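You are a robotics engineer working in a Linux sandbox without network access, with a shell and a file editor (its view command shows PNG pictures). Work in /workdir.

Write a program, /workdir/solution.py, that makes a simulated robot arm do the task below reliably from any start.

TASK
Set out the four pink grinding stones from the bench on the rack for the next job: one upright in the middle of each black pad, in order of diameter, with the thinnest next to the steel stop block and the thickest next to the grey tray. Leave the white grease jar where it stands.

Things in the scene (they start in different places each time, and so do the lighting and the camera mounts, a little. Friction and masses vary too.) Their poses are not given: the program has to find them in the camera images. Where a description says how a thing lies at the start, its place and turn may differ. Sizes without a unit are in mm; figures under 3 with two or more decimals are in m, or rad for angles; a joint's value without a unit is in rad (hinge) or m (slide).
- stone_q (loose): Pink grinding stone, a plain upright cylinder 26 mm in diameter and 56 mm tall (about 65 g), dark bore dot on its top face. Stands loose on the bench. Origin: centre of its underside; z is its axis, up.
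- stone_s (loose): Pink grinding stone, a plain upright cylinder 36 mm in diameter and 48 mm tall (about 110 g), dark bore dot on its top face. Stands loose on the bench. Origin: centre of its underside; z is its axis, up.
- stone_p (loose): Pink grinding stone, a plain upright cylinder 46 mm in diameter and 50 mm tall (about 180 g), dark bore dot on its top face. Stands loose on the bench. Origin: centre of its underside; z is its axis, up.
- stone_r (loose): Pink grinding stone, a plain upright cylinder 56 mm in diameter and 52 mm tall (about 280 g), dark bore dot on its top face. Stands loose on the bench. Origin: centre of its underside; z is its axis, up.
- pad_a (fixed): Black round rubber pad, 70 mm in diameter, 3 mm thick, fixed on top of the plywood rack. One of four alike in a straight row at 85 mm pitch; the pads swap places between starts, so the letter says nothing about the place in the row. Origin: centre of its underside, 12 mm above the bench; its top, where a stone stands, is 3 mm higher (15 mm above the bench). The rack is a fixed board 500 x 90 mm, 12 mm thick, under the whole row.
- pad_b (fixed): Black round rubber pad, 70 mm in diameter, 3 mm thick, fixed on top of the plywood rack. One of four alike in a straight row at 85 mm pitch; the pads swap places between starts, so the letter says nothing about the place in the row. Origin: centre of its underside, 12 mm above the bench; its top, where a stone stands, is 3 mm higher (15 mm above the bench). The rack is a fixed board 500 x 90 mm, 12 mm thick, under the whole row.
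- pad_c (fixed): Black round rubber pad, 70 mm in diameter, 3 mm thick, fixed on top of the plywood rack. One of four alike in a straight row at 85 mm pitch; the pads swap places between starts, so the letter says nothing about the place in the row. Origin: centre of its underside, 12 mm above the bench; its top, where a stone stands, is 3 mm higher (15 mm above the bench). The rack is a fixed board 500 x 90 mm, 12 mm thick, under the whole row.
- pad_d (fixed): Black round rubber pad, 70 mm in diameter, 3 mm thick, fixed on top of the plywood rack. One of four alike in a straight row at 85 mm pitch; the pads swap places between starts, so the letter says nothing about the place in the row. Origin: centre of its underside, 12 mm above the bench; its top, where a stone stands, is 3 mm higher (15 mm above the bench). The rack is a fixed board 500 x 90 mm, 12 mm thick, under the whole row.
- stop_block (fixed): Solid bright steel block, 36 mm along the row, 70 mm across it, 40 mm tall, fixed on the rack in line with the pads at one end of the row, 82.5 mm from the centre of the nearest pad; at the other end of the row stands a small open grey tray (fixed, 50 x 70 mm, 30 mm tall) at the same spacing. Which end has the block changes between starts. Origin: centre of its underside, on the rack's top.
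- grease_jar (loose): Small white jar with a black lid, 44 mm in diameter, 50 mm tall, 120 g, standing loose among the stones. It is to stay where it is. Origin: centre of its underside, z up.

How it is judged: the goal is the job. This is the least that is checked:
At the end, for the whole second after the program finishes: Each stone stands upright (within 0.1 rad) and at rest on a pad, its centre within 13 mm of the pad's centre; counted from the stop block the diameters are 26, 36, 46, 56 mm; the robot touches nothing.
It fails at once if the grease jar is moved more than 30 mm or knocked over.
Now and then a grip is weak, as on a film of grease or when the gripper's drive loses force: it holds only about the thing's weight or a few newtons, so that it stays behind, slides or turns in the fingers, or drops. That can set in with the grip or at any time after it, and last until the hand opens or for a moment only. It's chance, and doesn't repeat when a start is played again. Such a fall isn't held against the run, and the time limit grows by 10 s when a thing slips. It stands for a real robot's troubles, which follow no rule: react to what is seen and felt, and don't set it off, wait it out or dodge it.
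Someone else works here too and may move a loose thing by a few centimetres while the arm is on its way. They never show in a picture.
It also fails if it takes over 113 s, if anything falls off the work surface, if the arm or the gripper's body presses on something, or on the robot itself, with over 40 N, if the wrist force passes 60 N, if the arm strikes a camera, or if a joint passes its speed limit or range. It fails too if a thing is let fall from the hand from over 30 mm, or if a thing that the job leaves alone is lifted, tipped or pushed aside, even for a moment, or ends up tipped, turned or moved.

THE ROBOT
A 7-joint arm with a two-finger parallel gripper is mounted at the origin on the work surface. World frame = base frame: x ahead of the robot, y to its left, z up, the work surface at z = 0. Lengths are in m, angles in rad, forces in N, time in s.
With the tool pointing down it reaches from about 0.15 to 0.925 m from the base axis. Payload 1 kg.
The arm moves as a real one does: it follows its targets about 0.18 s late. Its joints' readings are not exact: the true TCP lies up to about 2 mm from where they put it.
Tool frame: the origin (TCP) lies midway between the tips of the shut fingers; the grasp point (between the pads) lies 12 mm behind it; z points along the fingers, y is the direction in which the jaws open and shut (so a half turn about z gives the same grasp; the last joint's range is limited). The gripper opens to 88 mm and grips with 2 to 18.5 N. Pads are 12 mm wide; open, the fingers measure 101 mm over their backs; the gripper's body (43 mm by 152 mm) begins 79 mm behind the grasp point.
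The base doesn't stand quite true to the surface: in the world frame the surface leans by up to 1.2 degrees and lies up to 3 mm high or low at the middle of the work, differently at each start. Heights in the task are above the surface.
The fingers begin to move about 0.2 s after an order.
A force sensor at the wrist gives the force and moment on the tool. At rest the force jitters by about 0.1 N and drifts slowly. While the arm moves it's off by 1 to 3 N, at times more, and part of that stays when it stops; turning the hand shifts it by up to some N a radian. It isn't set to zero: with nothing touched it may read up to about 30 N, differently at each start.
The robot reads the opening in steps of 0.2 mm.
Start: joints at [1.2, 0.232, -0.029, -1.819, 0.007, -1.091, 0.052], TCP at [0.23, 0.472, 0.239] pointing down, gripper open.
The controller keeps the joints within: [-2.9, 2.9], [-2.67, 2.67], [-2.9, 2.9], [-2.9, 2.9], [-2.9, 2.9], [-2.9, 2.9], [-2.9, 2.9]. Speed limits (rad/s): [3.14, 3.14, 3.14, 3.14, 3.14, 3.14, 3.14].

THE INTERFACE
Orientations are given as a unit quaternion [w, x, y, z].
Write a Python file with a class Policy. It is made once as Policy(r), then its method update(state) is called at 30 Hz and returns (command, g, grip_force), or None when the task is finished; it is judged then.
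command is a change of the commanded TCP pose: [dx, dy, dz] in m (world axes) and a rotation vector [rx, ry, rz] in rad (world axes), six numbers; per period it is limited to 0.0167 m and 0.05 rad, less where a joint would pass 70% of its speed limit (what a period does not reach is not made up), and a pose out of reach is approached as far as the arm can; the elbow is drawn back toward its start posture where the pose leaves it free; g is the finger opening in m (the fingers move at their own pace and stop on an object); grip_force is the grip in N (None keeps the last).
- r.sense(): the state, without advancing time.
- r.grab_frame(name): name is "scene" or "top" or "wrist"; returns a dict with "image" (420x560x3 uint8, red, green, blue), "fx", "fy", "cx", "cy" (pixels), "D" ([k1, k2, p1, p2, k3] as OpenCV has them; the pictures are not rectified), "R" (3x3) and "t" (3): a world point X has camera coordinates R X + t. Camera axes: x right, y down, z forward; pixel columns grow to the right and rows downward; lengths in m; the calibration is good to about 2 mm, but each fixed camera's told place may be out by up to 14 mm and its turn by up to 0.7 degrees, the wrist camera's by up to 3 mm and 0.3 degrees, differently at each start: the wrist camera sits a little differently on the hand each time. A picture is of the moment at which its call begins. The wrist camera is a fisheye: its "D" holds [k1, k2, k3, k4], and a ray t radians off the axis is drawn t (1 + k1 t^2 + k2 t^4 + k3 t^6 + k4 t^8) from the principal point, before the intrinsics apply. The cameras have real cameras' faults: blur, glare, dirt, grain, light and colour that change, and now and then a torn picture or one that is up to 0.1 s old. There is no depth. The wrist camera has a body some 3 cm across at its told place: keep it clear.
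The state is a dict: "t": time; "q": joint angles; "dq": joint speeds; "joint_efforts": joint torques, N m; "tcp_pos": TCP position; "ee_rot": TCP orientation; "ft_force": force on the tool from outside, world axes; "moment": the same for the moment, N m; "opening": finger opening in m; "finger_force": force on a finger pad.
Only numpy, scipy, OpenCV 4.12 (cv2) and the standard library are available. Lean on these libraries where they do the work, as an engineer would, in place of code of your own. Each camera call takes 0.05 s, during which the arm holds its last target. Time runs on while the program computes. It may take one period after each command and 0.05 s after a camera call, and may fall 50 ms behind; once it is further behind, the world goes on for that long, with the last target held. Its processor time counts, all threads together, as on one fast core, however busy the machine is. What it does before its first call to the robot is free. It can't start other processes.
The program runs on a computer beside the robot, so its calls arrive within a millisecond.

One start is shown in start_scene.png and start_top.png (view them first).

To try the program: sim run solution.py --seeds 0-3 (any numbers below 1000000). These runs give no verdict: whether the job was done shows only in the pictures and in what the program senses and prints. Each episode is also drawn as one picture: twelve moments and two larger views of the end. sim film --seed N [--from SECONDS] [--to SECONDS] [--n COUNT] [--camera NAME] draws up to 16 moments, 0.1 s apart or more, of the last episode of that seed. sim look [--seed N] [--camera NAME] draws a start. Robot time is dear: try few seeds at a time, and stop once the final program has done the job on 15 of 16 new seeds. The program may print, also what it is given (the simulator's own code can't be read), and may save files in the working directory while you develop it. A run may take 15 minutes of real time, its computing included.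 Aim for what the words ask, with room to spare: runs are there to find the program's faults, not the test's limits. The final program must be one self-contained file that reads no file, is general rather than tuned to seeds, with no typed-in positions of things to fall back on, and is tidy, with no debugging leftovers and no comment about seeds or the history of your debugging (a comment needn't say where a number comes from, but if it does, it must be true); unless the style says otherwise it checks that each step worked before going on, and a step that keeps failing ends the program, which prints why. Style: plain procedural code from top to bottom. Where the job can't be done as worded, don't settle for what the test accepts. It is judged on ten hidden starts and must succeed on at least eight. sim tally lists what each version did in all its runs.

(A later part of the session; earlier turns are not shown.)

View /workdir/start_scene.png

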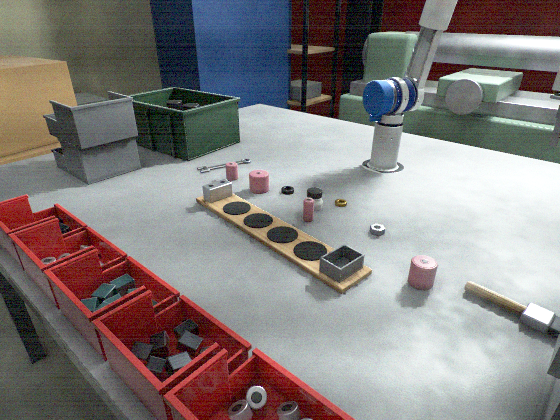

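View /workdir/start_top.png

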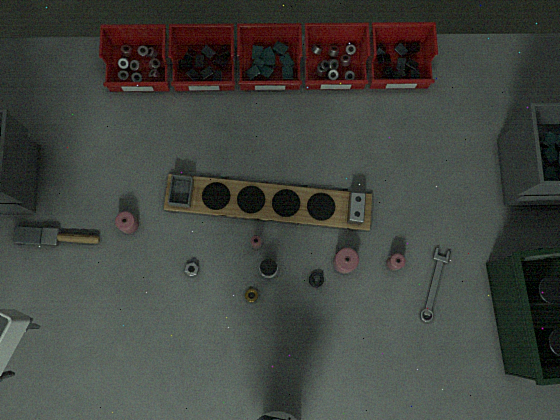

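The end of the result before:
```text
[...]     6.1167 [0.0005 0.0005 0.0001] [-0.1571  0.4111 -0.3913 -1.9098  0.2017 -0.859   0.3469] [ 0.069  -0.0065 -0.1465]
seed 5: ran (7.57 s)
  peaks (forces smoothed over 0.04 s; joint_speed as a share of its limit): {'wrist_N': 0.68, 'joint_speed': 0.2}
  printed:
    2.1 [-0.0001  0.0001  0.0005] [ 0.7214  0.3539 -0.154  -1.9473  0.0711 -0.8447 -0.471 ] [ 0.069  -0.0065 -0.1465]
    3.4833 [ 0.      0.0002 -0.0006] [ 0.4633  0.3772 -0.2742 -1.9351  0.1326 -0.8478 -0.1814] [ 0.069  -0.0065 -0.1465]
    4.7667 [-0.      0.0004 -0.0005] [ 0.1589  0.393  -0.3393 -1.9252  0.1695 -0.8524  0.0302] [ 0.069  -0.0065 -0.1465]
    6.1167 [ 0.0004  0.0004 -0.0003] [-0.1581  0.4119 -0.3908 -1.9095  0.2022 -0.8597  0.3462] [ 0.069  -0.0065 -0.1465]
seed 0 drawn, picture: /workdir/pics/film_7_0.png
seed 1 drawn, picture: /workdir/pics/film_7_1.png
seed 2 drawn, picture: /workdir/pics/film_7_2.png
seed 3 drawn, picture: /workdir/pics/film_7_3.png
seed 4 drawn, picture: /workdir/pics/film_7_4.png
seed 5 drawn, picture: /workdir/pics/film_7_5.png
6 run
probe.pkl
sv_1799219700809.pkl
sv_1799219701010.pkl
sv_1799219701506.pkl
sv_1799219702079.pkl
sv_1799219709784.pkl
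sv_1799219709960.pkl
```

```bash
cd /workdir; python3 -c "
import cv2,numpy as np,pickle,glob
rows=[];r2=[]
for p in sorted(glob.glob('d/sv_*')):
  log,fr=pickle.load(open(p,'rb'))
  w=[f['image'][:300,:,::-1] for f in fr if f['name']=='wrist'][1::3]
  rows.append(np.hstack([x[:,40:520] for x in w]))
  t=np.median([f['image'] for f in fr[:5]],0).astype(np.uint8)[120:360,:,::-1]
  r2.append(np.hstack([cv2.resize(t,None,fx=1.7,fy=1.7),cv2.resize(fr[5]['image'][110:350,:,::-1],None,fx=1.7,fy=1.7)]))
cv2.imwrite('m.png',np.vstack(rows));cv2.imwrite('m2.png',np.vstack(r2[:4]))"
```

View /workdir/m.png

View /workdir/m2.png

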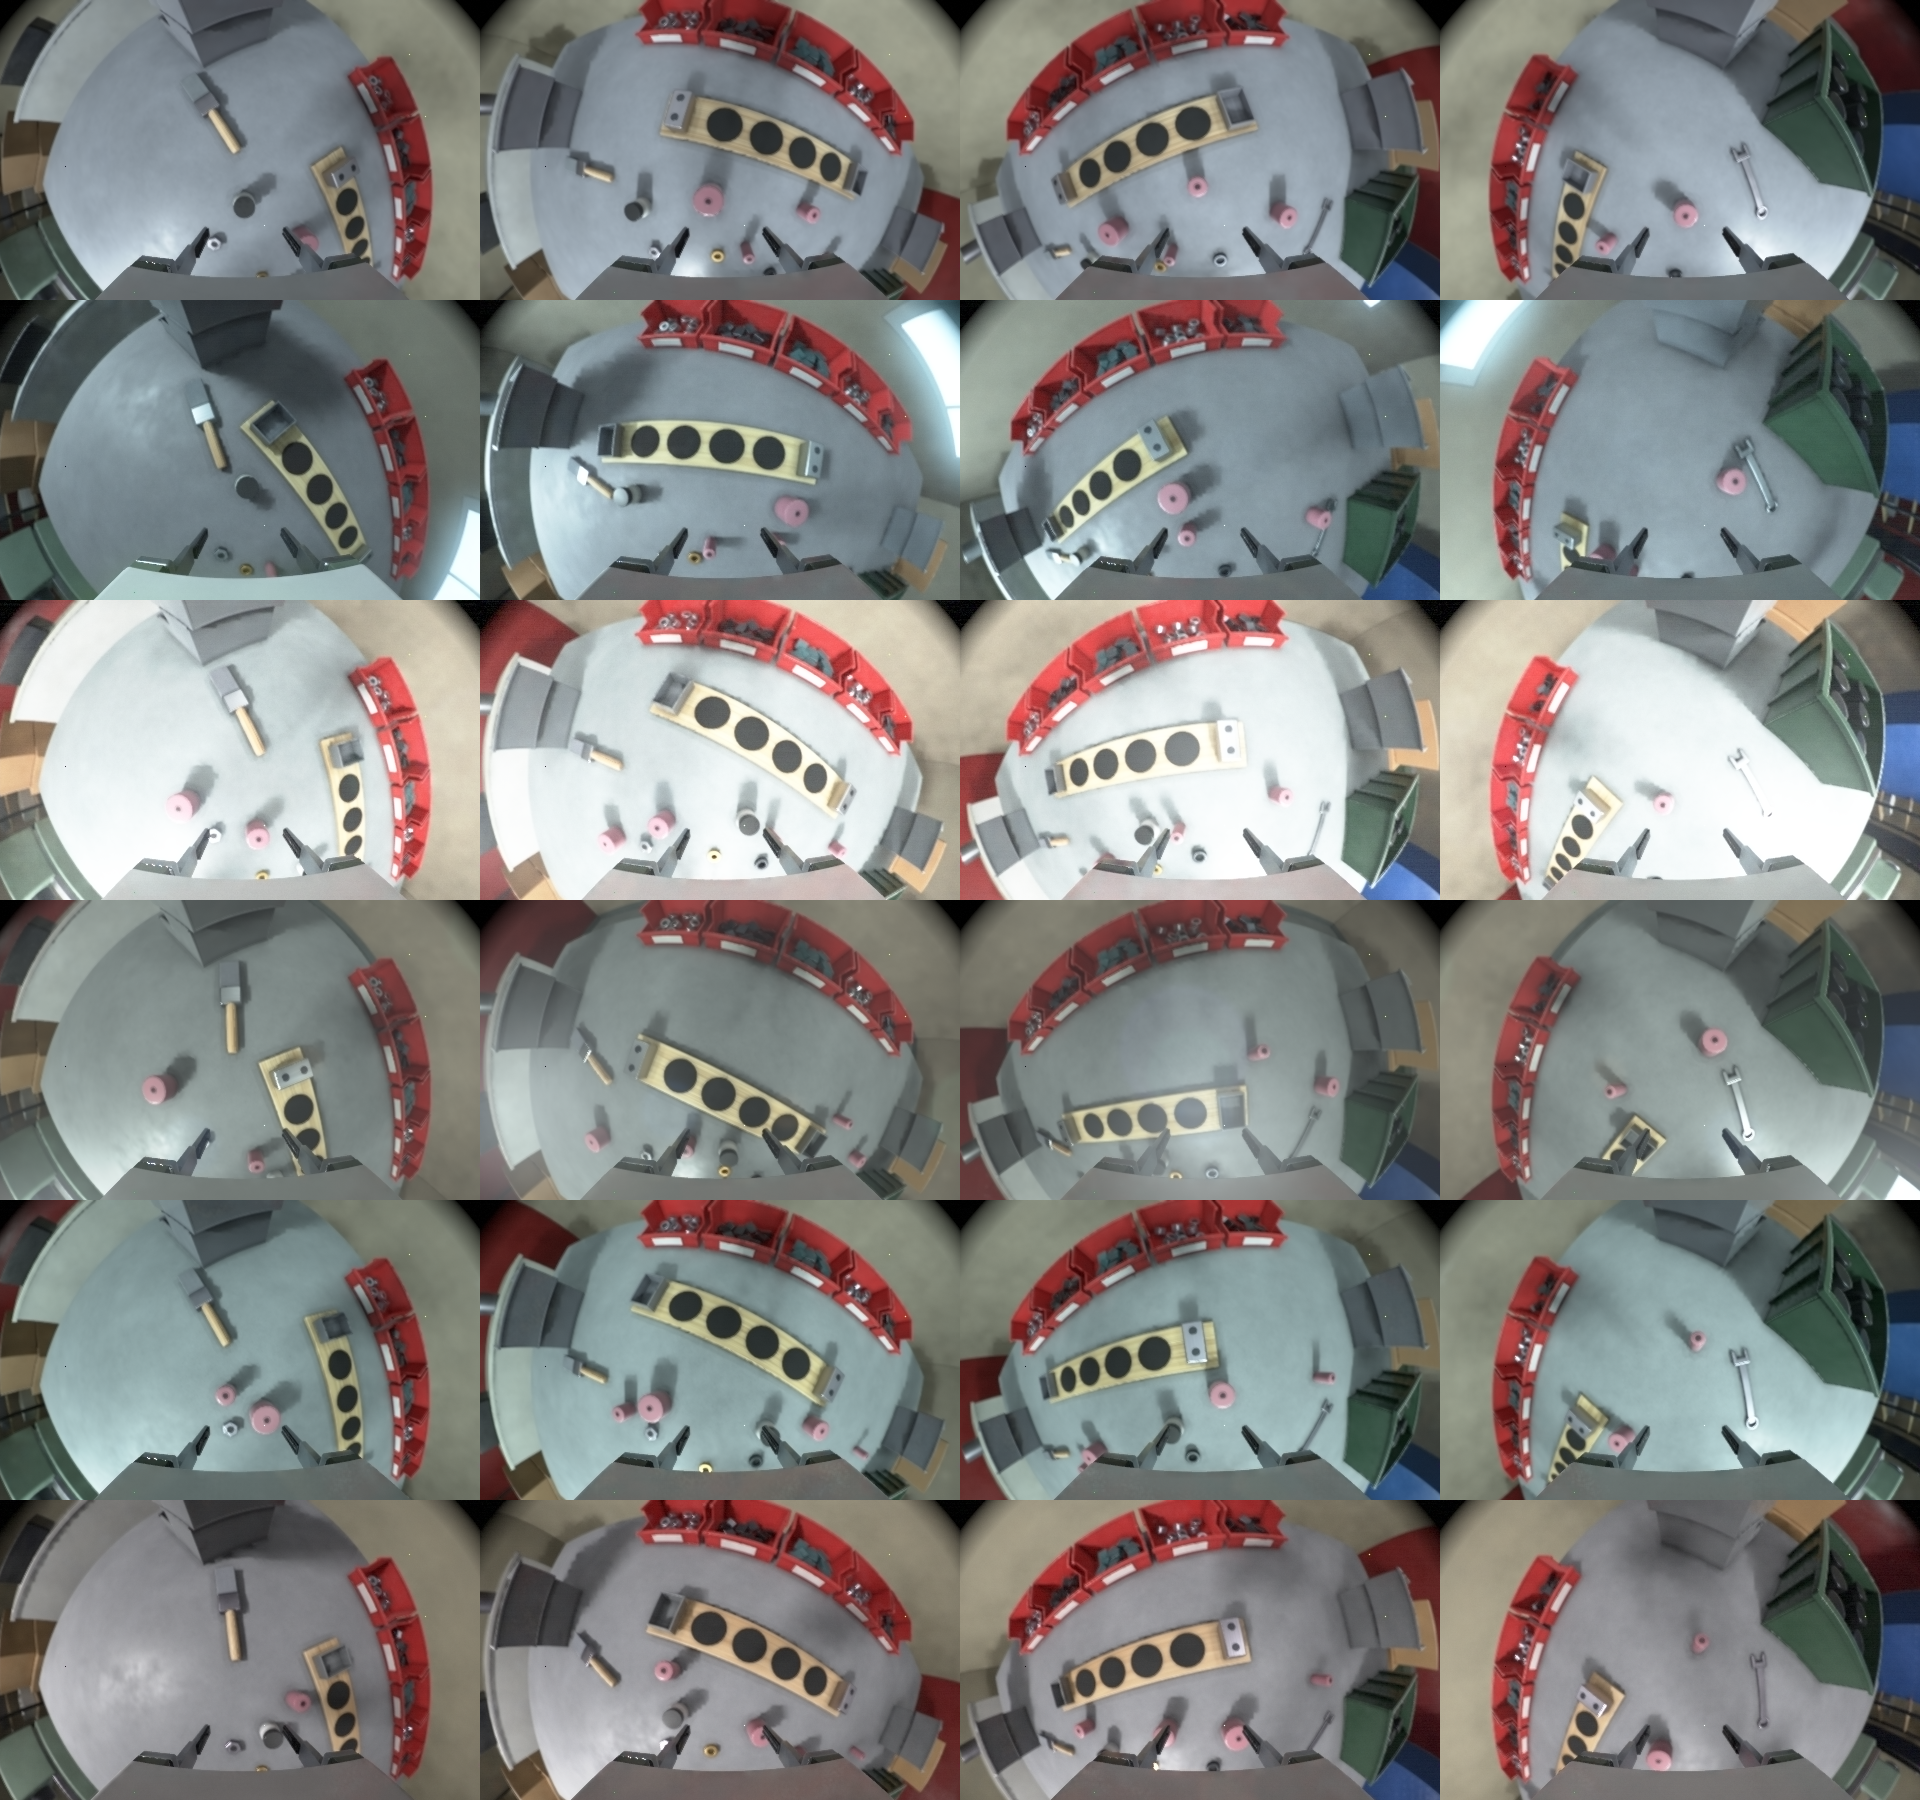

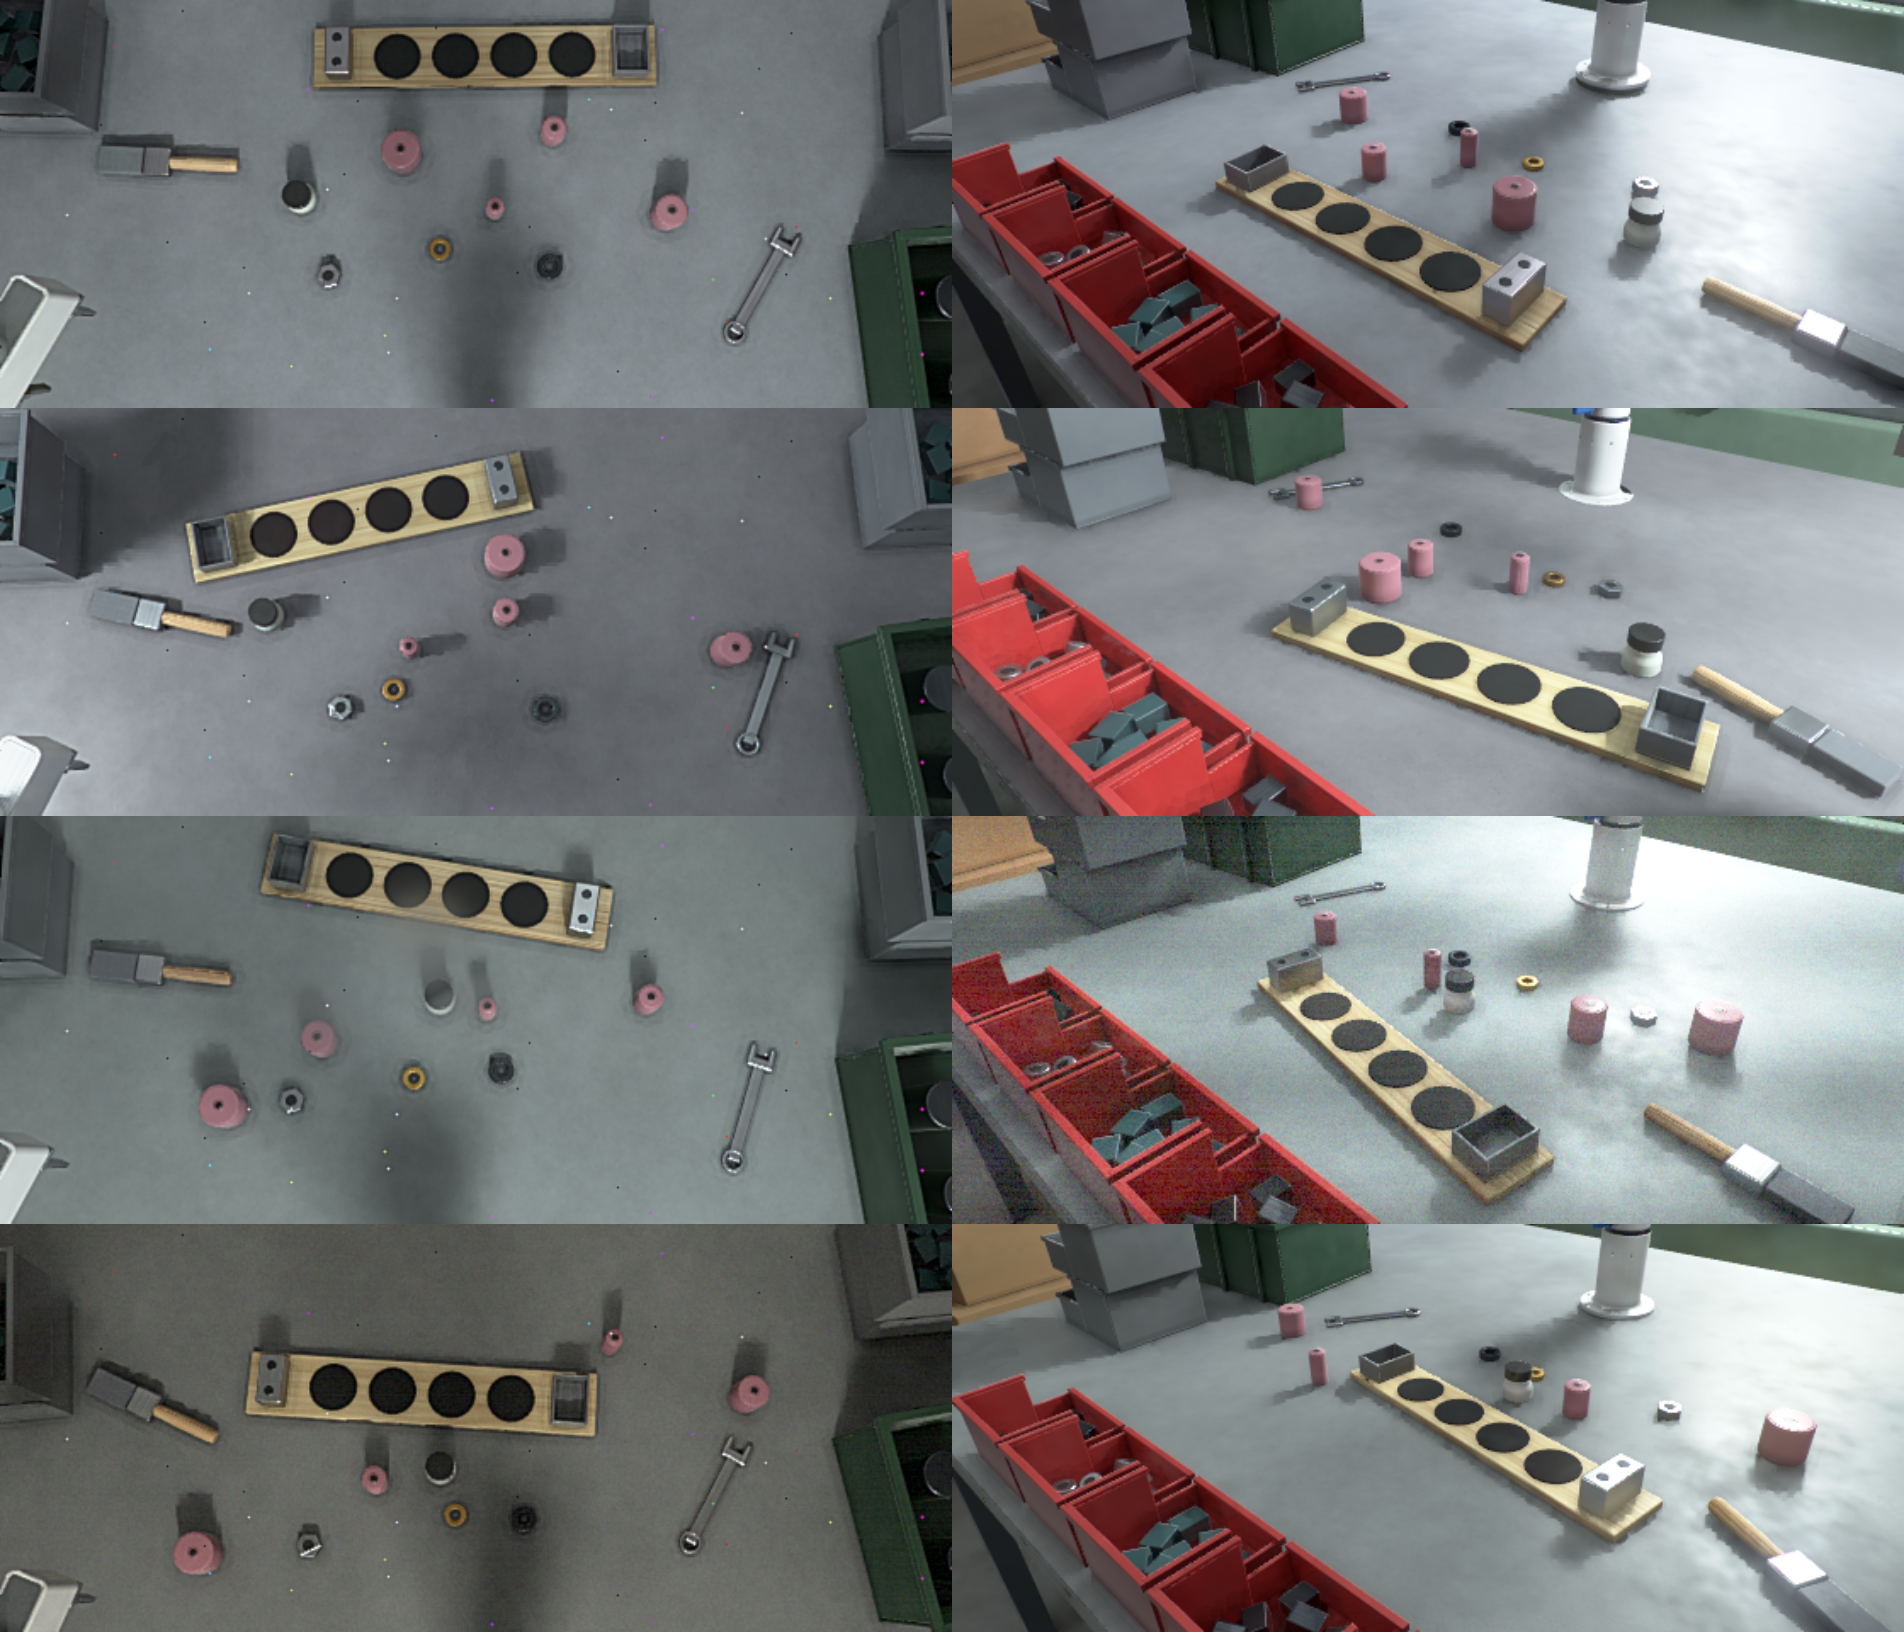

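```bash
cd /workdir; cat > p1.py <<'E'
"""Set four grinding stones out on the rack, thinnest next to the stop block.

The top camera gives the layout.  A sweep with the wrist camera then measures the
bench's lean, both cameras' mounting errors and the pads.  Each stone is found again
just before it is gripped, carried low round the other things, set down by feel
and checked.  A stone that slips is looked for, stood up if need be, and taken again.
"""
from types import SimpleNamespace

import cv2
import numpy as np
from scipy.optimize import least_squares
from scipy.spatial.transform import Rotation

cv2.setNumThreads(1)

# The things, in m.
STONE_SIZES = [(0.026, 0.056), (0.036, 0.048), (0.046, 0.050), (0.056, 0.052)]
DOT_RADIUS = 0.005
PAD_RADIUS, PAD_TOP, PAD_PITCH = 0.035, 0.015, 0.085
RACK_HALF_LENGTH, RACK_HALF_WIDTH, RACK_TOP = 0.25, 0.045, 0.012
END_OFFSET = 1.5 * PAD_PITCH + 0.0825       # rack centre to block or tray
BLOCK_TOP, BLOCK_HOLE_OFFSET = 0.052, 0.018
JAR_RADIUS, LID_RADIUS, JAR_TOP = 0.022, 0.019, 0.050
AREA_CENTRE, AREA_HALF = np.array([0.48, 0.0]), (0.33, 0.60)    # bench searched

UP = np.array([0.0, 0.0, 1.0])


class Failure(Exception):
    """The job can't go on."""


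# ---------------------------------------------------------------- geometry

def heading(angle):
    return np.array([np.cos(angle), np.sin(angle)])


def bearing(v):
    return np.arctan2(v[1], v[0])


def distance(a, b):
    return np.linalg.norm(np.asarray(a)[..., :2] - np.asarray(b)[..., :2], axis=-1)


def above_bench(world, xy, height):
    """The point(s) a given height above the leaning bench."""
    xy = np.asarray(xy)[..., :2]
    z = world.plane[0] + (xy - AREA_CENTRE) @ world.plane[1:] + height
    return np.concatenate([xy, z[..., None]], axis=-1)


def on_rack(world, along, across=0.0):
    """Bench position of rack coordinates; 'along' runs from the block to the tray."""
    x, y, angle = world.rack
    return np.array([x, y]) + along * heading(angle) + across * heading(angle + np.pi / 2)


def pad_centres(world):
    return np.array([on_rack(world, (i - 1.5) * PAD_PITCH) for i in range(4)])


def floor_height(world, xy):
    """Height above the bench of what a stone at xy stands on."""
    if distance(pad_centres(world), xy).min() < PAD_RADIUS:
        return PAD_TOP
    offset, angle = xy[:2] - world.rack[:2], world.rack[2]
    on_board = (abs(offset @ heading(angle)) < RACK_HALF_LENGTH
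                and abs(offset @ heading(angle + np.pi / 2)) < RACK_HALF_WIDTH)
    return RACK_TOP if on_board else 0.0


def face_axes(axis):
    """Two unit vectors square to an axis and to each other."""
    return np.linalg.svd(axis[None])[2][1:]


def rim_points(stone, centre, axis):
    ring = stone.radius * heading(np.linspace(0, 2 * np.pi, 32, endpoint=False)).T @ face_axes(axis)
    half = axis * stone.height / 2
    return np.vstack([centre + half + ring, centre - half + ring])


# ---------------------------------------------------------------- cameras

def take_view(r, world, name):
    """The median of three pictures, white-balanced on the grey bench."""
    frames = [r.grab_frame(name) for _ in range(3)]
    a, b, c = (f["image"] for f in frames)
    image = np.maximum(np.minimum(a, b), np.minimum(np.maximum(a, b), c)).astype(np.float32)
    f = frames[-1]
    K = np.array([[f["fx"], 0, f["cx"]], [0, f["fy"], f["cy"]], [0, 0, 1]])
    D = np.array(f["D"], float)
    if name != "wrist":
        image = cv2.undistort(image, K, D)
    image /= np.median(image[70:260:4, 120:440:4], axis=(0, 1)) + 1
    red, green, blue = cv2.split(cv2.GaussianBlur(image, (0, 0), 0.7))
    pink = np.minimum(red + blue - 2 * green, 2 * (red - green))
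    grey = cv2.cvtColor(image, cv2.COLOR_RGB2GRAY)
    return SimpleNamespace(
        name=name, K=K, D=D, R=np.array(f["R"]), t=np.array(f["t"]), mount=world.mount[name],
        light=np.log(grey + 0.1), yellow=green - blue, pink=pink,
        is_pink=(pink > 0.07 * (red + green + blue) + 0.03).astype(np.float32))


def camera_pose(view):
    """R and t of a view, corrected for its camera's mounting error."""
    turn = cv2.Rodrigues(view.mount[:3])[0]
    return turn @ view.R, turn @ view.t + view.mount[3:]


def camera_place(view):
    R, t = camera_pose(view)
    return -R.T @ t


def project(view, points):
    R, t = camera_pose(view)
    p = points @ R.T + t
    flat = p[..., :2] / np.maximum(p[..., 2:], 1e-3)
    if view.name == "wrist":
        return cv2.fisheye.distortPoints(flat.reshape(-1, 1, 2), view.K, view.D).reshape(flat.shape)
    return flat * view.K.diagonal()[:2] + view.K[:2, 2]


def sample(layer, pixels):
    return cv2.remap(layer, pixels.astype(np.float32), None, cv2.INTER_LINEAR,
                     borderMode=cv2.BORDER_REPLICATE)


def grid(centre, half, step):
    xs, ys = (np.arange(-round(h / step), round(h / step) + 1) * step for h in half)
    return np.stack(np.meshgrid(xs, ys, indexing="ij"), axis=-1) + centre[:2]


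def clear_of_hand(view, pixels):
    """Which pixels show the bench rather than the gripper."""
    if view.name != "wrist":
        return np.ones(pixels.shape[:-1], bool)
    u, v = np.moveaxis(pixels - view.K[:2, 2], -1, 0)
    return ((v < 12) | ((np.abs(u) < 26) & (v < 60))) & (np.hypot(u, v) < 180)


def dark_disc_response(image, radius, edge):
    """How much darker a disc is, at each pixel, just inside its rim than just outside."""
    reach = int(radius + 3 * edge)
    x = np.arange(-reach, reach + 1)
    off_rim = np.hypot(x[:, None], x) - radius
    kernel = off_rim * np.exp(-0.5 * (off_rim / edge) ** 2)
    kernel /= np.where(kernel > 0, kernel[kernel > 0].sum(), -kernel[kernel < 0].sum())
    return cv2.filter2D(image, -1, kernel, borderType=cv2.BORDER_REPLICATE)


def strongest(response, points, count=1, apart=0.0):
    """The highest peaks of a map, as (point, strength)."""
    response, peaks = response.copy(), []
    for _ in range(count):
        i = np.unravel_index(response.argmax(), response.shape)
        peaks.append((points[i], response[i]))
        response[distance(points, points[i]) <= apart] = -np.inf
    return peaks


def find_dark_disc(view, world, guess, height, radius, search):
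    """Centre and contrast of a level dark disc near a guess."""
    step, edge = radius / 20 if radius < 0.01 else 0.0005, 0.002
    reach = search + radius + 3 * edge
    points = above_bench(world, grid(guess, (reach, reach), step), height)
    response = dark_disc_response(sample(view.light, project(view, points)), radius / step, edge / step)
    response[distance(points, guess) > search] = -np.inf
    return strongest(response, points)[0]


# ---------------------------------------------------------------- finding things

def find_rack(top, world):
    """Centre and direction of the row of pads: four discs that are holes in the wood's colour."""
    step = 0.002
    points = above_bench(world, grid(AREA_CENTRE, AREA_HALF, step), PAD_TOP)
    pixels = project(top, points)
    response = np.minimum(*(dark_disc_response(sample(layer, pixels), PAD_RADIUS / step, 2)
                            for layer in (top.light, 4 * top.yellow)))
    pads = np.array([p[:2] for p, _ in strongest(response, points, 4, 0.06)])
    centre = pads.mean(axis=0)
    along = np.linalg.svd(pads - centre)[2][0]
    world.rack = np.array([*centre, bearing(along)])
    return distance(pads[np.argsort(pads @ along)], pad_centres(world)).max() < 0.008


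def outline_match(view, stone, centre, axis):
    """Share of a stone's expected outline that is pink just inside and not just outside."""
    pixels = project(view, rim_points(stone, centre, axis))
    normals = heading(np.linspace(0, 2 * np.pi, 36, endpoint=False)).T
    outline = pixels[(pixels @ normals.T).argmax(axis=0)]
    margin = max(1.3, 0.003 * view.K[0, 0] / np.linalg.norm(centre - camera_place(view)))
    inside, outside = sample(view.pink, np.array([outline - margin * normals, outline + margin * normals]))
    body = np.median(sample(view.pink, (0.8 * pixels + 0.2 * pixels.mean(axis=0))[None]))
    return np.mean((inside > body / 2) & (outside < body / 2)) if body > 0.1 else 0.0


def find_upright(view, world, stone, guess, search):
    """Centre of the top face of this stone if it stands near the guess, or None."""
    step, reach = 0.001, search + 0.012
    points = above_bench(world, grid(guess, (reach, reach), step), floor_height(world, guess) + stone.height)
    pixels = project(view, points)
    response = dark_disc_response(sample(view.light, pixels), DOT_RADIUS / step, 2)
    response[cv2.blur(sample(view.is_pink, pixels), (19, 19)) < 0.6] = 0
    for dot, contrast in strongest(response, points, 3, 0.012):
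        if contrast < 0.04:
            break
        height = floor_height(world, dot) + stone.height
        dot, _ = find_dark_disc(view, world, dot, height, DOT_RADIUS, 0.008)
        matches = [outline_match(view, s, dot - UP * s.height / 2, UP) for s in world.stones]
        DBG.append((view.name, stone.index, round(float(contrast), 2), np.round(matches, 2)))
        if np.argmax(matches) == stone.index and matches[stone.index] > 0.6:
            return dot
    return None


def pink_patches(top, world, known=()):
    """Middles of the stone-sized pink patches on the bench, leaving out the known stones."""
    step, mask = 0.002, top.is_pink.copy()
    for stone in known:
        hull = cv2.convexHull(project(top, rim_points(stone, stone.centre, UP)).round().astype(np.int32))
        cv2.fillConvexPoly(mask, hull, 0)
    points = above_bench(world, grid(AREA_CENTRE, AREA_HALF, step), 0.03)
    mask = (sample(mask, project(top, points)) > 0.5).astype(np.uint8)
    mask = cv2.morphologyEx(mask, cv2.MORPH_OPEN, np.ones((4, 4), np.uint8))
    count, labels, stats, _ = cv2.connectedComponentsWithStats(mask)
    edge = set(np.concatenate([labels[0], labels[-1], labels[:, 0], labels[:, -1]]))
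    return [points[labels == i].mean(axis=0) for i in range(1, count)
            if i not in edge and 3e-4 < stats[i, cv2.CC_STAT_AREA] * step ** 2 < 8e-3]


def find_stones(top, world):
    """Place every upright stone from the top view; returns the pink patches left over."""
    patches = pink_patches(top, world)
    for stone in world.stones:
        dots = (find_upright(top, world, stone, patch, 0.045) for patch in patches)
        dot = next((d for d in dots if d is not None), None)
        stone.upright = dot is not None
        if stone.upright:
            stone.centre = dot - UP * stone.height / 2
    return pink_patches(top, world, [s for s in world.stones if s.upright])


def calibrate(views, world):
    """Fit the bench's plane, the camera mounts and the rack to the pads and bore dots seen."""
    stones = [s for s in world.stones if s.upright]
    heights = np.array([PAD_TOP] * 4 + [s.height for s in stones])
    sightings = []
    for view in views:
        seen = {}
        for i, pad in enumerate(pad_centres(world)):
            rim = project(view, above_bench(world, grid(pad, (PAD_RADIUS, PAD_RADIUS), PAD_RADIUS), PAD_TOP))
            if clear_of_hand(view, rim).all():
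                centre, contrast = find_dark_disc(view, world, pad, PAD_TOP, PAD_RADIUS, 0.04)
                if contrast > 0.2:
                    seen[i] = centre
        for i, stone in enumerate(stones):
            if clear_of_hand(view, project(view, stone.centre)):
                dot = find_upright(view, world, stone, stone.centre, 0.05)
                if dot is not None:
                    seen[4 + i] = dot
        if seen:
            sightings.append((view, list(seen), project(view, np.array(list(seen.values())))))
    if sum(len(ids) for view, ids, _ in sightings if view.name == "wrist") < 6:
        raise Failure("the wrist camera saw too little to measure the bench")
    spread = np.r_[0.003, 0.012, 0.012, [0.003] * 3, [0.002] * 3, [0.008] * 3, [0.008] * 3]

    def misfit(x):
        world.plane[:], world.mount["wrist"][:], world.mount["top"][:] = x[:3], x[3:9], x[9:15]
        world.rack = x[15:18]
        points = above_bench(world, np.vstack([pad_centres(world), x[18:].reshape(-1, 2)]), heights)
        errors = [(project(view, points[ids]) - pixels).ravel() / 0.4 for view, ids, pixels in sightings]
        return np.concatenate(errors + [x[:15] / spread])

    x = np.concatenate([np.zeros(15), world.rack] + [s.centre[:2] for s in stones])
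    for loss in ("soft_l1", "cauchy"):
        x = least_squares(misfit, x, loss=loss, f_scale=2.0, x_scale=0.01, ftol=1e-3, max_nfev=25).x
    res = misfit(x)
    DBG.append(('cal', [(ids) for _, ids, _ in sightings], np.round(res[:-15]*0.4,1)))
    for stone, xy in zip(stones, x[18:].reshape(-1, 2)):
        stone.centre = above_bench(world, xy, stone.height / 2)


def disc_evidence(views, points, radius, step):
    """Dark-disc response on a level grid, averaged over the views that show each place."""
    total, weight = 0.0, 0.5
    for view in views:
        pixels = project(view, points)
        shown = clear_of_hand(view, pixels)
        response = dark_disc_response(sample(view.light, pixels), radius / step, 0.0025 / step)
        total, weight = total + shown * np.clip(response, -0.3, 0.3), weight + shown
    return total / weight


def turn_rack_to_block(views, world):
    """Tell the block, with the two dark holes in its top, from the tray."""
    scores = []
    for end in (-END_OFFSET, END_OFFSET):
        holes = []
        for side in (-BLOCK_HOLE_OFFSET, BLOCK_HOLE_OFFSET):
            hole = on_rack(world, end, side)
            points = above_bench(world, grid(hole, (0.016, 0.016), 0.001), BLOCK_TOP)
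            holes.append(disc_evidence(views, points, DOT_RADIUS, 0.001)[distance(points, hole) < 0.004].max())
        scores.append(np.mean(holes))
    DBG.append(('block', scores))
    if abs(scores[0] - scores[1]) < 0.03:
        raise Failure("can't tell the stop block from the tray")
    if scores[1] > scores[0]:
        world.rack[2] += np.pi


def find_jar(views, world):
    """The jar's lid is the dark disc that lines up across the views at the jar's height."""
    step = 0.003
    points = above_bench(world, grid(AREA_CENTRE, (0.27, 0.52), step), JAR_TOP)
    evidence = disc_evidence(views, points, LID_RADIUS, step)
    for along in np.linspace(-END_OFFSET, END_OFFSET, 15):
        evidence[distance(points, on_rack(world, along)) < 0.06] = 0
    for stone in world.stones:
        if stone.upright:
            evidence[distance(points, stone.centre) < stone.radius + JAR_RADIUS] = 0
    DBG.append(('jar', strongest(evidence, points, 3, 0.03)))
    return strongest(evidence, points)[0][0]

DBG=[]
def new_world():
    return SimpleNamespace(
        plane=np.zeros(3), mount={"top": np.zeros(6), "wrist": np.zeros(6)}, rack=None,
        stones=[SimpleNamespace(index=i, radius=d / 2, height=h, centre=None, upright=False, tries=0)
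                for i, (d, h) in enumerate(STONE_SIZES)])
E
cat > t1.py <<'E'
import pickle,glob,time,numpy as np
from p1 import *
np.set_printoptions(precision=4,suppress=True,linewidth=200)
class R:
    def __init__(s,fr): s.fr=list(fr)
    def grab_frame(s,n): return s.fr.pop(0)
for p in sorted(glob.glob('d/sv_*')):
    log,fr=pickle.load(open(p,'rb')); w=new_world(); DBG.clear()
    t0=time.time()
    top=take_view(R(fr),w,'top'); print('=====',find_rack(top,w),w.rack)
    print('left',find_stones(top,w),[s.centre for s in w.stones]); t1=time.time()
    for d in DBG:
        if np.argmax(d[3])==d[1]: print(d)
    DBG.clear()
    r=R(fr[8:]); views=[top]+[take_view(r,w,'wrist') for i in range(4)]
    calibrate(views,w); t2=time.time()
    turn_rack_to_block(views,w); find_jar(views,w)
    for d in DBG: print(d)
    print(w.plane,w.mount,w.rack,t1-t0,t2-t1,time.time()-t2)
E
python3 t1.py
```

```text
===== True [ 0.661  -0.0005  1.6082]
left [] [array([ 0.4329, -0.0201,  0.028 ]), array([ 0.5477, -0.1011,  0.024 ]), array([ 0.4341, -0.2634,  0.025 ]), array([0.5119, 0.1135, 0.026 ])]
('top', 0, 0.21, array([0., 0., 0., 0.]))
('top', 0, 0.06, array([0.11, 0.11, 0.08, 0.  ]))
('top', 0, 0.87, array([0.94, 0.  , 0.  , 0.  ]))
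('top', 1, 0.06, array([0.14, 0.17, 0.08, 0.  ]))
('top', 1, 0.78, array([0.5 , 0.97, 0.  , 0.  ]))
('top', 2, 0.72, array([0.  , 0.47, 0.81, 0.  ]))
('top', 3, 0.9, array([0.  , 0.  , 0.47, 0.67]))
('top', 0, 0.88, array([0.94, 0.  , 0.  , 0.  ]))
('top', 1, 0.78, array([0.5 , 0.97, 0.  , 0.  ]))
('top', 2, 0.73, array([0.  , 0.47, 0.81, 0.  ]))
('top', 3, 0.92, array([0.  , 0.  , 0.47, 0.67]))
('wrist', 1, 0.33, array([0.33, 0.72, 0.28, 0.  ]))
('wrist', 3, 0.39, array([0.  , 0.  , 0.5 , 0.81]))
('wrist', 0, 0.25, array([0.56, 0.67, 0.  , 0.  ]))
('wrist', 0, 0.16, array([0., 0., 0., 0.]))
('wrist', 0, 0.14, array([0., 0., 0., 0.]))
('wrist', 1, 0.43, array([0.17, 1.  , 0.81, 0.  ]))
('wrist', 2, 0.32, array([0.44, 0.44, 0.53, 0.31]))
('wrist', 2, 0.16, array([0.11, 0.03, 0.  , 0.  ]))
('wrist', 2, 0.14, array([0.03, 0.08, 0.  , 0.  ]))
('wrist', 2, 0.37, array([0.36, 0.39, 0.61, 0.  ]))
('cal', [[0, 1, 2, 3, 4, 5, 6, 7], [0, 1, 2, 3, 5, 7], [0, 1, 2, 3, 5], [6]], array([-0.2,  0. , -0.1, -0.1,  0.1,  0. , -0. , -0.1, -0. , -0. ,  0. ,  0.1,  0.1,  0. ,  0.1, -0. ,  0. , -0.1, -0. , -0. , -0. ,  0.1,  0.1, -0. ,  0.1,  0.1, -0.1,  0. ,  0. , -0. ,  0. ,  0.1,
       -0. , -0. ,  0.1,  0. , -0.1, -0. , -0. ,  0. ]))
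('block', [np.float64(0.038319876624478236), np.float64(0.26546382904052734)])
('jar', [(array([0.444, 0.264, 0.051]), np.float64(0.2571428673607962)), (array([ 0.279 , -0.336 ,  0.0466]), np.float64(0.20000000794728598)), (array([ 0.348 , -0.087 ,  0.0484]), np.float64(0.20000000794728598))])
[-0.0003  0.0058  0.0058] {'top': array([ 0.0004,  0.0059,  0.0008,  0.0026, -0.0002, -0.0016]), 'wrist': array([ 0.0009, -0.0009, -0.0005, -0.0002, -0.0011, -0.    ])} [0.6598 0.0098 4.7485] 0.21136045455932617 0.34441184997558594 0.07422637939453125
===== True [0.598  0.1785 1.7464]
left [] [array([0.4033, 0.1098, 0.028 ]), array([ 0.4483, -0.026 ,  0.024 ]), array([ 0.384 , -0.3353,  0.025 ]), array([ 0.5286, -0.0278,  0.026 ])]
('top', 0, 0.75, array([0.67, 0.  , 0.  , 0.  ]))
('top', 1, 0.81, array([0.44, 0.78, 0.03, 0.  ]))
('top', 2, 0.74, array([0.  , 0.36, 1.  , 0.  ]))
('top', 3, 0.81, array([0.  , 0.  , 0.44, 0.78]))
('top', 0, 0.76, array([0.67, 0.  , 0.  , 0.  ]))
('top', 1, 0.82, array([0.44, 0.78, 0.03, 0.  ]))
('top', 2, 0.76, array([0.  , 0.36, 1.  , 0.  ]))
('top', 3, 0.82, array([0.  , 0.  , 0.44, 0.78]))
('wrist', 0, 0.38, array([0.78, 0.39, 0.  , 0.  ]))
('wrist', 3, 0.36, array([0.  , 0.  , 0.56, 0.75]))
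('wrist', 1, 0.36, array([0.03, 0.56, 0.22, 0.  ]))
('wrist', 1, 0.2, array([0., 0., 0., 0.]))
('wrist', 1, 0.1, array([0., 0., 0., 0.]))
('wrist', 3, 0.36, array([0.  , 0.17, 0.39, 0.64]))
('wrist', 2, 0.37, array([0.22, 0.44, 0.78, 0.03]))
('cal', [[0, 1, 2, 3, 4, 5, 6, 7], [2, 3], [0, 1, 2, 3, 4, 7], [0, 1, 7], [6]], array([ 0.1, -0.1, -0.1, -0. , -0.1, -0. ,  0. ,  0. ,  0.1,  0.1, -0. , -0. ,  0. , -0.1,  0. ,  0. , -0.1, -0.1,  0.2,  0.1,  0.2,  0. , -0. , -0. , -0. ,  0. , -0. ,  0. , -0. , -0.2, -0.1, -0. ,
       -0. , -0. , -0.1,  0.3,  0.1, -0.1,  0. ,  0. ]))
('block', [np.float64(0.2571428673607962), np.float64(0.1013251394033432)])
('jar', [(array([0.333 , 0.171 , 0.0519]), np.float64(0.20000000794728598)), (array([ 0.321 , -0.093 ,  0.0526]), np.float64(0.17352418104807535)), (array([0.468 , 0.288 , 0.0498]), np.float64(0.15418549946376256))])
[ 0.0003 -0.0135 -0.002 ] {'top': array([-0.0066, -0.0079,  0.0056, -0.0075,  0.0031,  0.0044]), 'wrist': array([-0.0001, -0.0003,  0.0006, -0.0014, -0.0005, -0.0006])} [0.6098 0.1615 1.7548] 0.16611814498901367 0.3404722213745117 0.07035565376281738
===== True [0.6575 0.0405 1.3651]
left [] [array([ 0.4794, -0.0268,  0.028 ]), array([ 0.4866, -0.2505,  0.024 ]), array([0.4455, 0.2063, 0.025 ]), array([0.3574, 0.3375, 0.026 ])]
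('top', 0, 0.12, array([0., 0., 0., 0.]))
('top', 0, 0.06, array([0., 0., 0., 0.]))
('top', 0, 0.21, array([0., 0., 0., 0.]))
('top', 0, 0.52, array([1., 0., 0., 0.]))
('top', 1, 0.83, array([0.44, 0.81, 0.  , 0.  ]))
('top', 2, 0.33, array([0.  , 0.28, 0.83, 0.  ]))
('top', 3, 0.9, array([0.  , 0.11, 0.19, 0.78]))
('top', 0, 0.53, array([1., 0., 0., 0.]))
('top', 1, 0.84, array([0.44, 0.81, 0.  , 0.  ]))
('top', 2, 0.33, array([0.  , 0.28, 0.83, 0.  ]))
('top', 3, 0.9, array([0.  , 0.11, 0.19, 0.78]))
('wrist', 2, 0.33, array([0.19, 0.81, 0.78, 0.  ]))
('wrist', 2, 0.09, array([0., 0., 0., 0.]))
('wrist', 2, 0.08, array([0., 0., 0., 0.]))
('wrist', 2, 0.06, array([0., 0., 0., 0.]))
('wrist', 1, 0.06, array([0., 0., 0., 0.]))
('cal', [[0, 1, 2, 3, 4, 5, 6, 7], [3], [0, 1, 2, 3], [0, 1, 2, 3]], array([ 0. , -0.1,  0.1, -0.1, -0. , -0.1, -0.1,  0.3, -0. , -0. , -0. , -0. , -0. , -0. , -0. ,  0. ,  0.1,  0.1,  0. ,  0.1,  0. , -0. , -0.2, -0. ,  0. ,  0. , -0.1,  0.1, -0. , -0. ,  0. ,  0. ,
        0.2, -0.1]))
('block', [np.float64(0.25476764308081734), np.float64(0.05227756996949514)])
('jar', [(array([ 0.381 , -0.045 ,  0.0503]), np.float64(0.20000000794728598)), (array([0.486 , 0.039 , 0.0517]), np.float64(0.20000000794728598)), (array([ 0.267 , -0.345 ,  0.0464]), np.float64(0.19920478264490762))])
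[0.0013 0.0051 0.0111] {'top': array([ 0.0041,  0.    ,  0.0089,  0.0002, -0.0029,  0.0008]), 'wrist': array([ 0.0003, -0.0013, -0.0014,  0.0002, -0.0001, -0.0006])} [0.6474 0.0418 1.3782] 0.17947888374328613 0.3201913833618164 0.07040643692016602
===== True [ 0.53    0.0705 -1.744 ]
left [] [array([ 0.5732, -0.2099,  0.028 ]), array([0.4106, 0.1456, 0.024 ]), array([ 0.4789, -0.3936,  0.025 ]), array([0.3352, 0.3971, 0.026 ])]
('top', 0, 0.19, array([0., 0., 0., 0.]))
('top', 0, 0.14, array([0., 0., 0., 0.]))
('top', 0, 0.23, array([0., 0., 0., 0.]))
('top', 0, 0.04, array([0., 0., 0., 0.]))
('top', 0, 0.94, array([1.  , 0.33, 0.  , 0.  ]))
('top', 1, 1.02, array([0.47, 0.83, 0.  , 0.  ]))
('top', 2, 0.98, array([0.  , 0.47, 0.81, 0.  ]))
('top', 3, 0.99, array([0.03, 0.11, 0.31, 0.72]))
('top', 0, 0.97, array([1.  , 0.33, 0.  , 0.  ]))
('top', 1, 1.04, array([0.47, 0.83, 0.  , 0.  ]))
('top', 2, 1.0, array([0.  , 0.47, 0.81, 0.  ]))
('top', 3, 0.99, array([0.03, 0.11, 0.31, 0.72]))
('wrist', 1, 0.3, array([0.14, 0.67, 0.36, 0.  ]))
('wrist', 3, 0.3, array([0.42, 0.03, 0.  , 0.56]))
('wrist', 3, 0.16, array([0., 0., 0., 0.]))
('wrist', 3, 0.15, array([0.06, 0.08, 0.  , 0.  ]))
('wrist', 0, 0.16, array([0., 0., 0., 0.]))
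('wrist', 0, 0.14, array([0., 0., 0., 0.]))
('wrist', 0, 0.11, array([0., 0., 0., 0.]))
('wrist', 0, 0.16, array([1. , 0.5, 0. , 0. ]))
('wrist', 2, 0.2, array([0.14, 0.61, 0.67, 0.17]))
('wrist', 0, 0.35, array([0.83, 0.31, 0.  , 0.  ]))
('wrist', 2, 0.41, array([0.25, 0.56, 0.72, 0.  ]))
('cal', [[0, 1, 2, 3, 4, 5, 6, 7], [5], [0, 1], [3, 4, 6], [4, 6]], array([ 0.1,  0.2,  0. , -0. , -0.1, -0. , -0.1, -0.2,  2.3, -6.8,  0. ,  0.1, -0.2,  0.1, -0. ,  0. ,  0.1, -0.1, -0.1, -0.2,  0.1,  0.1,  0.1,  0.2, -0.2,  0.1,  0.1,  0.1, -0. , -0.1, -0. , -0.2]))
('block', [np.float64(0.2571428673607962), np.float64(0.043115930259227754)])
('jar', [(array([0.411 , 0.054 , 0.0502]), np.float64(0.20189552307128905)), (array([ 0.276 , -0.282 ,  0.0463]), np.float64(0.20000000794728598)), (array([ 0.318 , -0.057 ,  0.0488]), np.float64(0.20000000794728598))])
[-0.0003  0.0013  0.0111] {'top': array([ 0.0053, -0.0008,  0.0019, -0.0026, -0.0059, -0.0053]), 'wrist': array([-0.0001, -0.0002, -0.0003,  0.0004,  0.0002,  0.0006])} [ 0.5166  0.0676 -1.7325] 0.19136834144592285 0.28618335723876953 0.07014656066894531
===== True [0.642  0.096  1.3939]
left [] [array([ 0.4748, -0.3713,  0.028 ]), array([0.4215, 0.3022, 0.024 ]), array([ 0.5071, -0.1267,  0.025 ]), array([0.458 , 0.2254, 0.026 ])]
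('top', 0, 0.21, array([0., 0., 0., 0.]))
('top', 0, 0.2, array([0., 0., 0., 0.]))
('top', 0, 0.16, array([0., 0., 0., 0.]))
('top', 0, 0.84, array([0.83, 0.28, 0.  , 0.  ]))
('top', 1, 0.93, array([0.61, 0.81, 0.  , 0.  ]))
('top', 2, 0.92, array([0.  , 0.47, 0.89, 0.  ]))
('top', 3, 0.9, array([0.  , 0.  , 0.53, 0.83]))
('top', 0, 0.85, array([0.83, 0.28, 0.  , 0.  ]))
('top', 1, 0.93, array([0.61, 0.81, 0.  , 0.  ]))
('top', 2, 0.92, array([0.  , 0.47, 0.89, 0.  ]))
('top', 3, 0.9, array([0.  , 0.  , 0.53, 0.83]))
('wrist', 1, 0.41, array([0.42, 0.75, 0.58, 0.  ]))
('wrist', 3, 0.39, array([0.08, 0.22, 0.47, 0.67]))
('wrist', 1, 0.3, array([0.06, 0.61, 0.42, 0.  ]))
('wrist', 3, 0.42, array([0.11, 0.06, 0.  , 0.56]))
('wrist', 3, 0.17, array([0., 0., 0., 0.]))
('wrist', 3, 0.14, array([0.08, 0.11, 0.19, 0.14]))
('wrist', 0, 0.26, array([0.75, 0.61, 0.33, 0.  ]))
('wrist', 2, 0.41, array([0.  , 0.39, 0.69, 0.14]))
('wrist', 0, 0.41, array([0.81, 0.31, 0.  , 0.  ]))
('cal', [[0, 1, 2, 3, 4, 5, 6, 7], [3, 5, 7], [0, 1, 2, 3, 5], [0, 1, 2, 3, 4, 6], [4]], array([-0. ,  0. , -0.1, -0.1, -0.2,  0. ,  0. , -0. ,  0.2, -0. ,  0. ,  0. , -0.1,  0.1,  0.1, -0. ,  0.2,  0. ,  0. , -0.1, -0.1, -0.1,  0.1,  0.1, -0. ,  0. , -0.1,  0. , -0. ,  0.1,  0. ,  0.1,
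        0.1, -0. ,  0. , -0. ,  0. , -0. , -0. ,  0. , -0.1,  0.3,  0. , -0.1, -0.2, -0.1]))
('block', [np.float64(0.2619047723119221), np.float64(0.031022902992036607)])
('jar', [(array([ 0.294 , -0.309 ,  0.0536]), np.float64(0.20000000794728598)), (array([ 0.384 , -0.03  ,  0.0517]), np.float64(0.20000000794728598)), (array([ 0.471 , -0.015 ,  0.0504]), np.float64(0.20000000794728598))])
[ 0.0002 -0.0151 -0.0017] {'top': array([-0.0057, -0.0005,  0.0137, -0.0004,  0.0031,  0.0079]), 'wrist': array([ 0.0007, -0.0002, -0.0018,  0.0004, -0.0014, -0.0009])} [0.6536 0.0987 1.4082] 0.19137048721313477 0.3509035110473633 0.07329130172729492
===== True [0.6225 0.034  1.4688]
left [] [array([ 0.4747, -0.3723,  0.028 ]), array([0.538 , 0.2109, 0.024 ]), array([0.4682, 0.002 , 0.025 ]), array([ 0.4209, -0.1355,  0.026 ])]
('top', 0, 0.05, array([0.25, 0.11, 0.11, 0.14]))
('top', 0, 0.07, array([0.22, 0.17, 0.14, 0.  ]))
('top', 0, 0.05, array([0., 0., 0., 0.]))
('top', 0, 0.64, array([1., 0., 0., 0.]))
('top', 1, 0.5, array([0.31, 0.72, 0.03, 0.  ]))
('top', 2, 0.79, array([0.  , 0.25, 0.83, 0.  ]))
('top', 3, 0.81, array([0.  , 0.  , 0.17, 1.  ]))
('top', 0, 0.65, array([1., 0., 0., 0.]))
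('top', 1, 0.51, array([0.31, 0.72, 0.03, 0.  ]))
('top', 2, 0.81, array([0.  , 0.25, 0.83, 0.  ]))
('top', 3, 0.81, array([0.  , 0.  , 0.17, 1.  ]))
('wrist', 1, 0.44, array([0.69, 1.  , 0.39, 0.  ]))
('wrist', 1, 0.41, array([0.08, 0.56, 0.36, 0.  ]))
('wrist', 1, 0.17, array([0., 0., 0., 0.]))
('wrist', 1, 0.05, array([0., 0., 0., 0.]))
('wrist', 0, 0.13, array([1.  , 0.36, 0.  , 0.  ]))
('wrist', 0, 0.32, array([1., 0., 0., 0.]))
('wrist', 3, 0.26, array([0.44, 0.25, 0.42, 0.5 ]))
('wrist', 3, 0.22, array([0., 0., 0., 0.]))
('wrist', 3, 0.16, array([0., 0., 0., 0.]))
('cal', [[0, 1, 2, 3, 4, 5, 6, 7], [3, 5], [0, 1, 2, 3], [0, 1, 2, 3, 4], [4]], array([-0. , -0.1,  0. , -0. , -0. ,  0. , -0.2, -0.1,  0. ,  0. ,  0.1,  0.2,  0. , -0. ,  0. , -0. , -0. , -0.1,  0.1, -0.2,  0. ,  0. ,  0.1,  0.1,  0.1,  0.1,  0.1,  0.1, -0.1,  0.1, -0. , -0.1,
       -0.1, -0. , -0. , -0. , -0. ,  0.2, -0.1, -0.1]))
('block', [np.float64(0.26666667726304794), np.float64(0.07860157721572453)])
('jar', [(array([0.459 , 0.177 , 0.0515]), np.float64(0.21753349304199218)), (array([ 0.33  , -0.066 ,  0.0484]), np.float64(0.20000000794728598)), (array([ 0.258 , -0.321 ,  0.0449]), np.float64(0.13831369082132974))])
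[-0.0012 -0.004   0.0149] {'top': array([-0.0022,  0.0006,  0.0088,  0.    , -0.0002,  0.0049]), 'wrist': array([ 0.0014,  0.0003, -0.0012, -0.0001, -0.0039, -0.0003])} [0.6262 0.0361 1.4832] 0.19745540618896484 0.36092233657836914 0.07190346717834473
```

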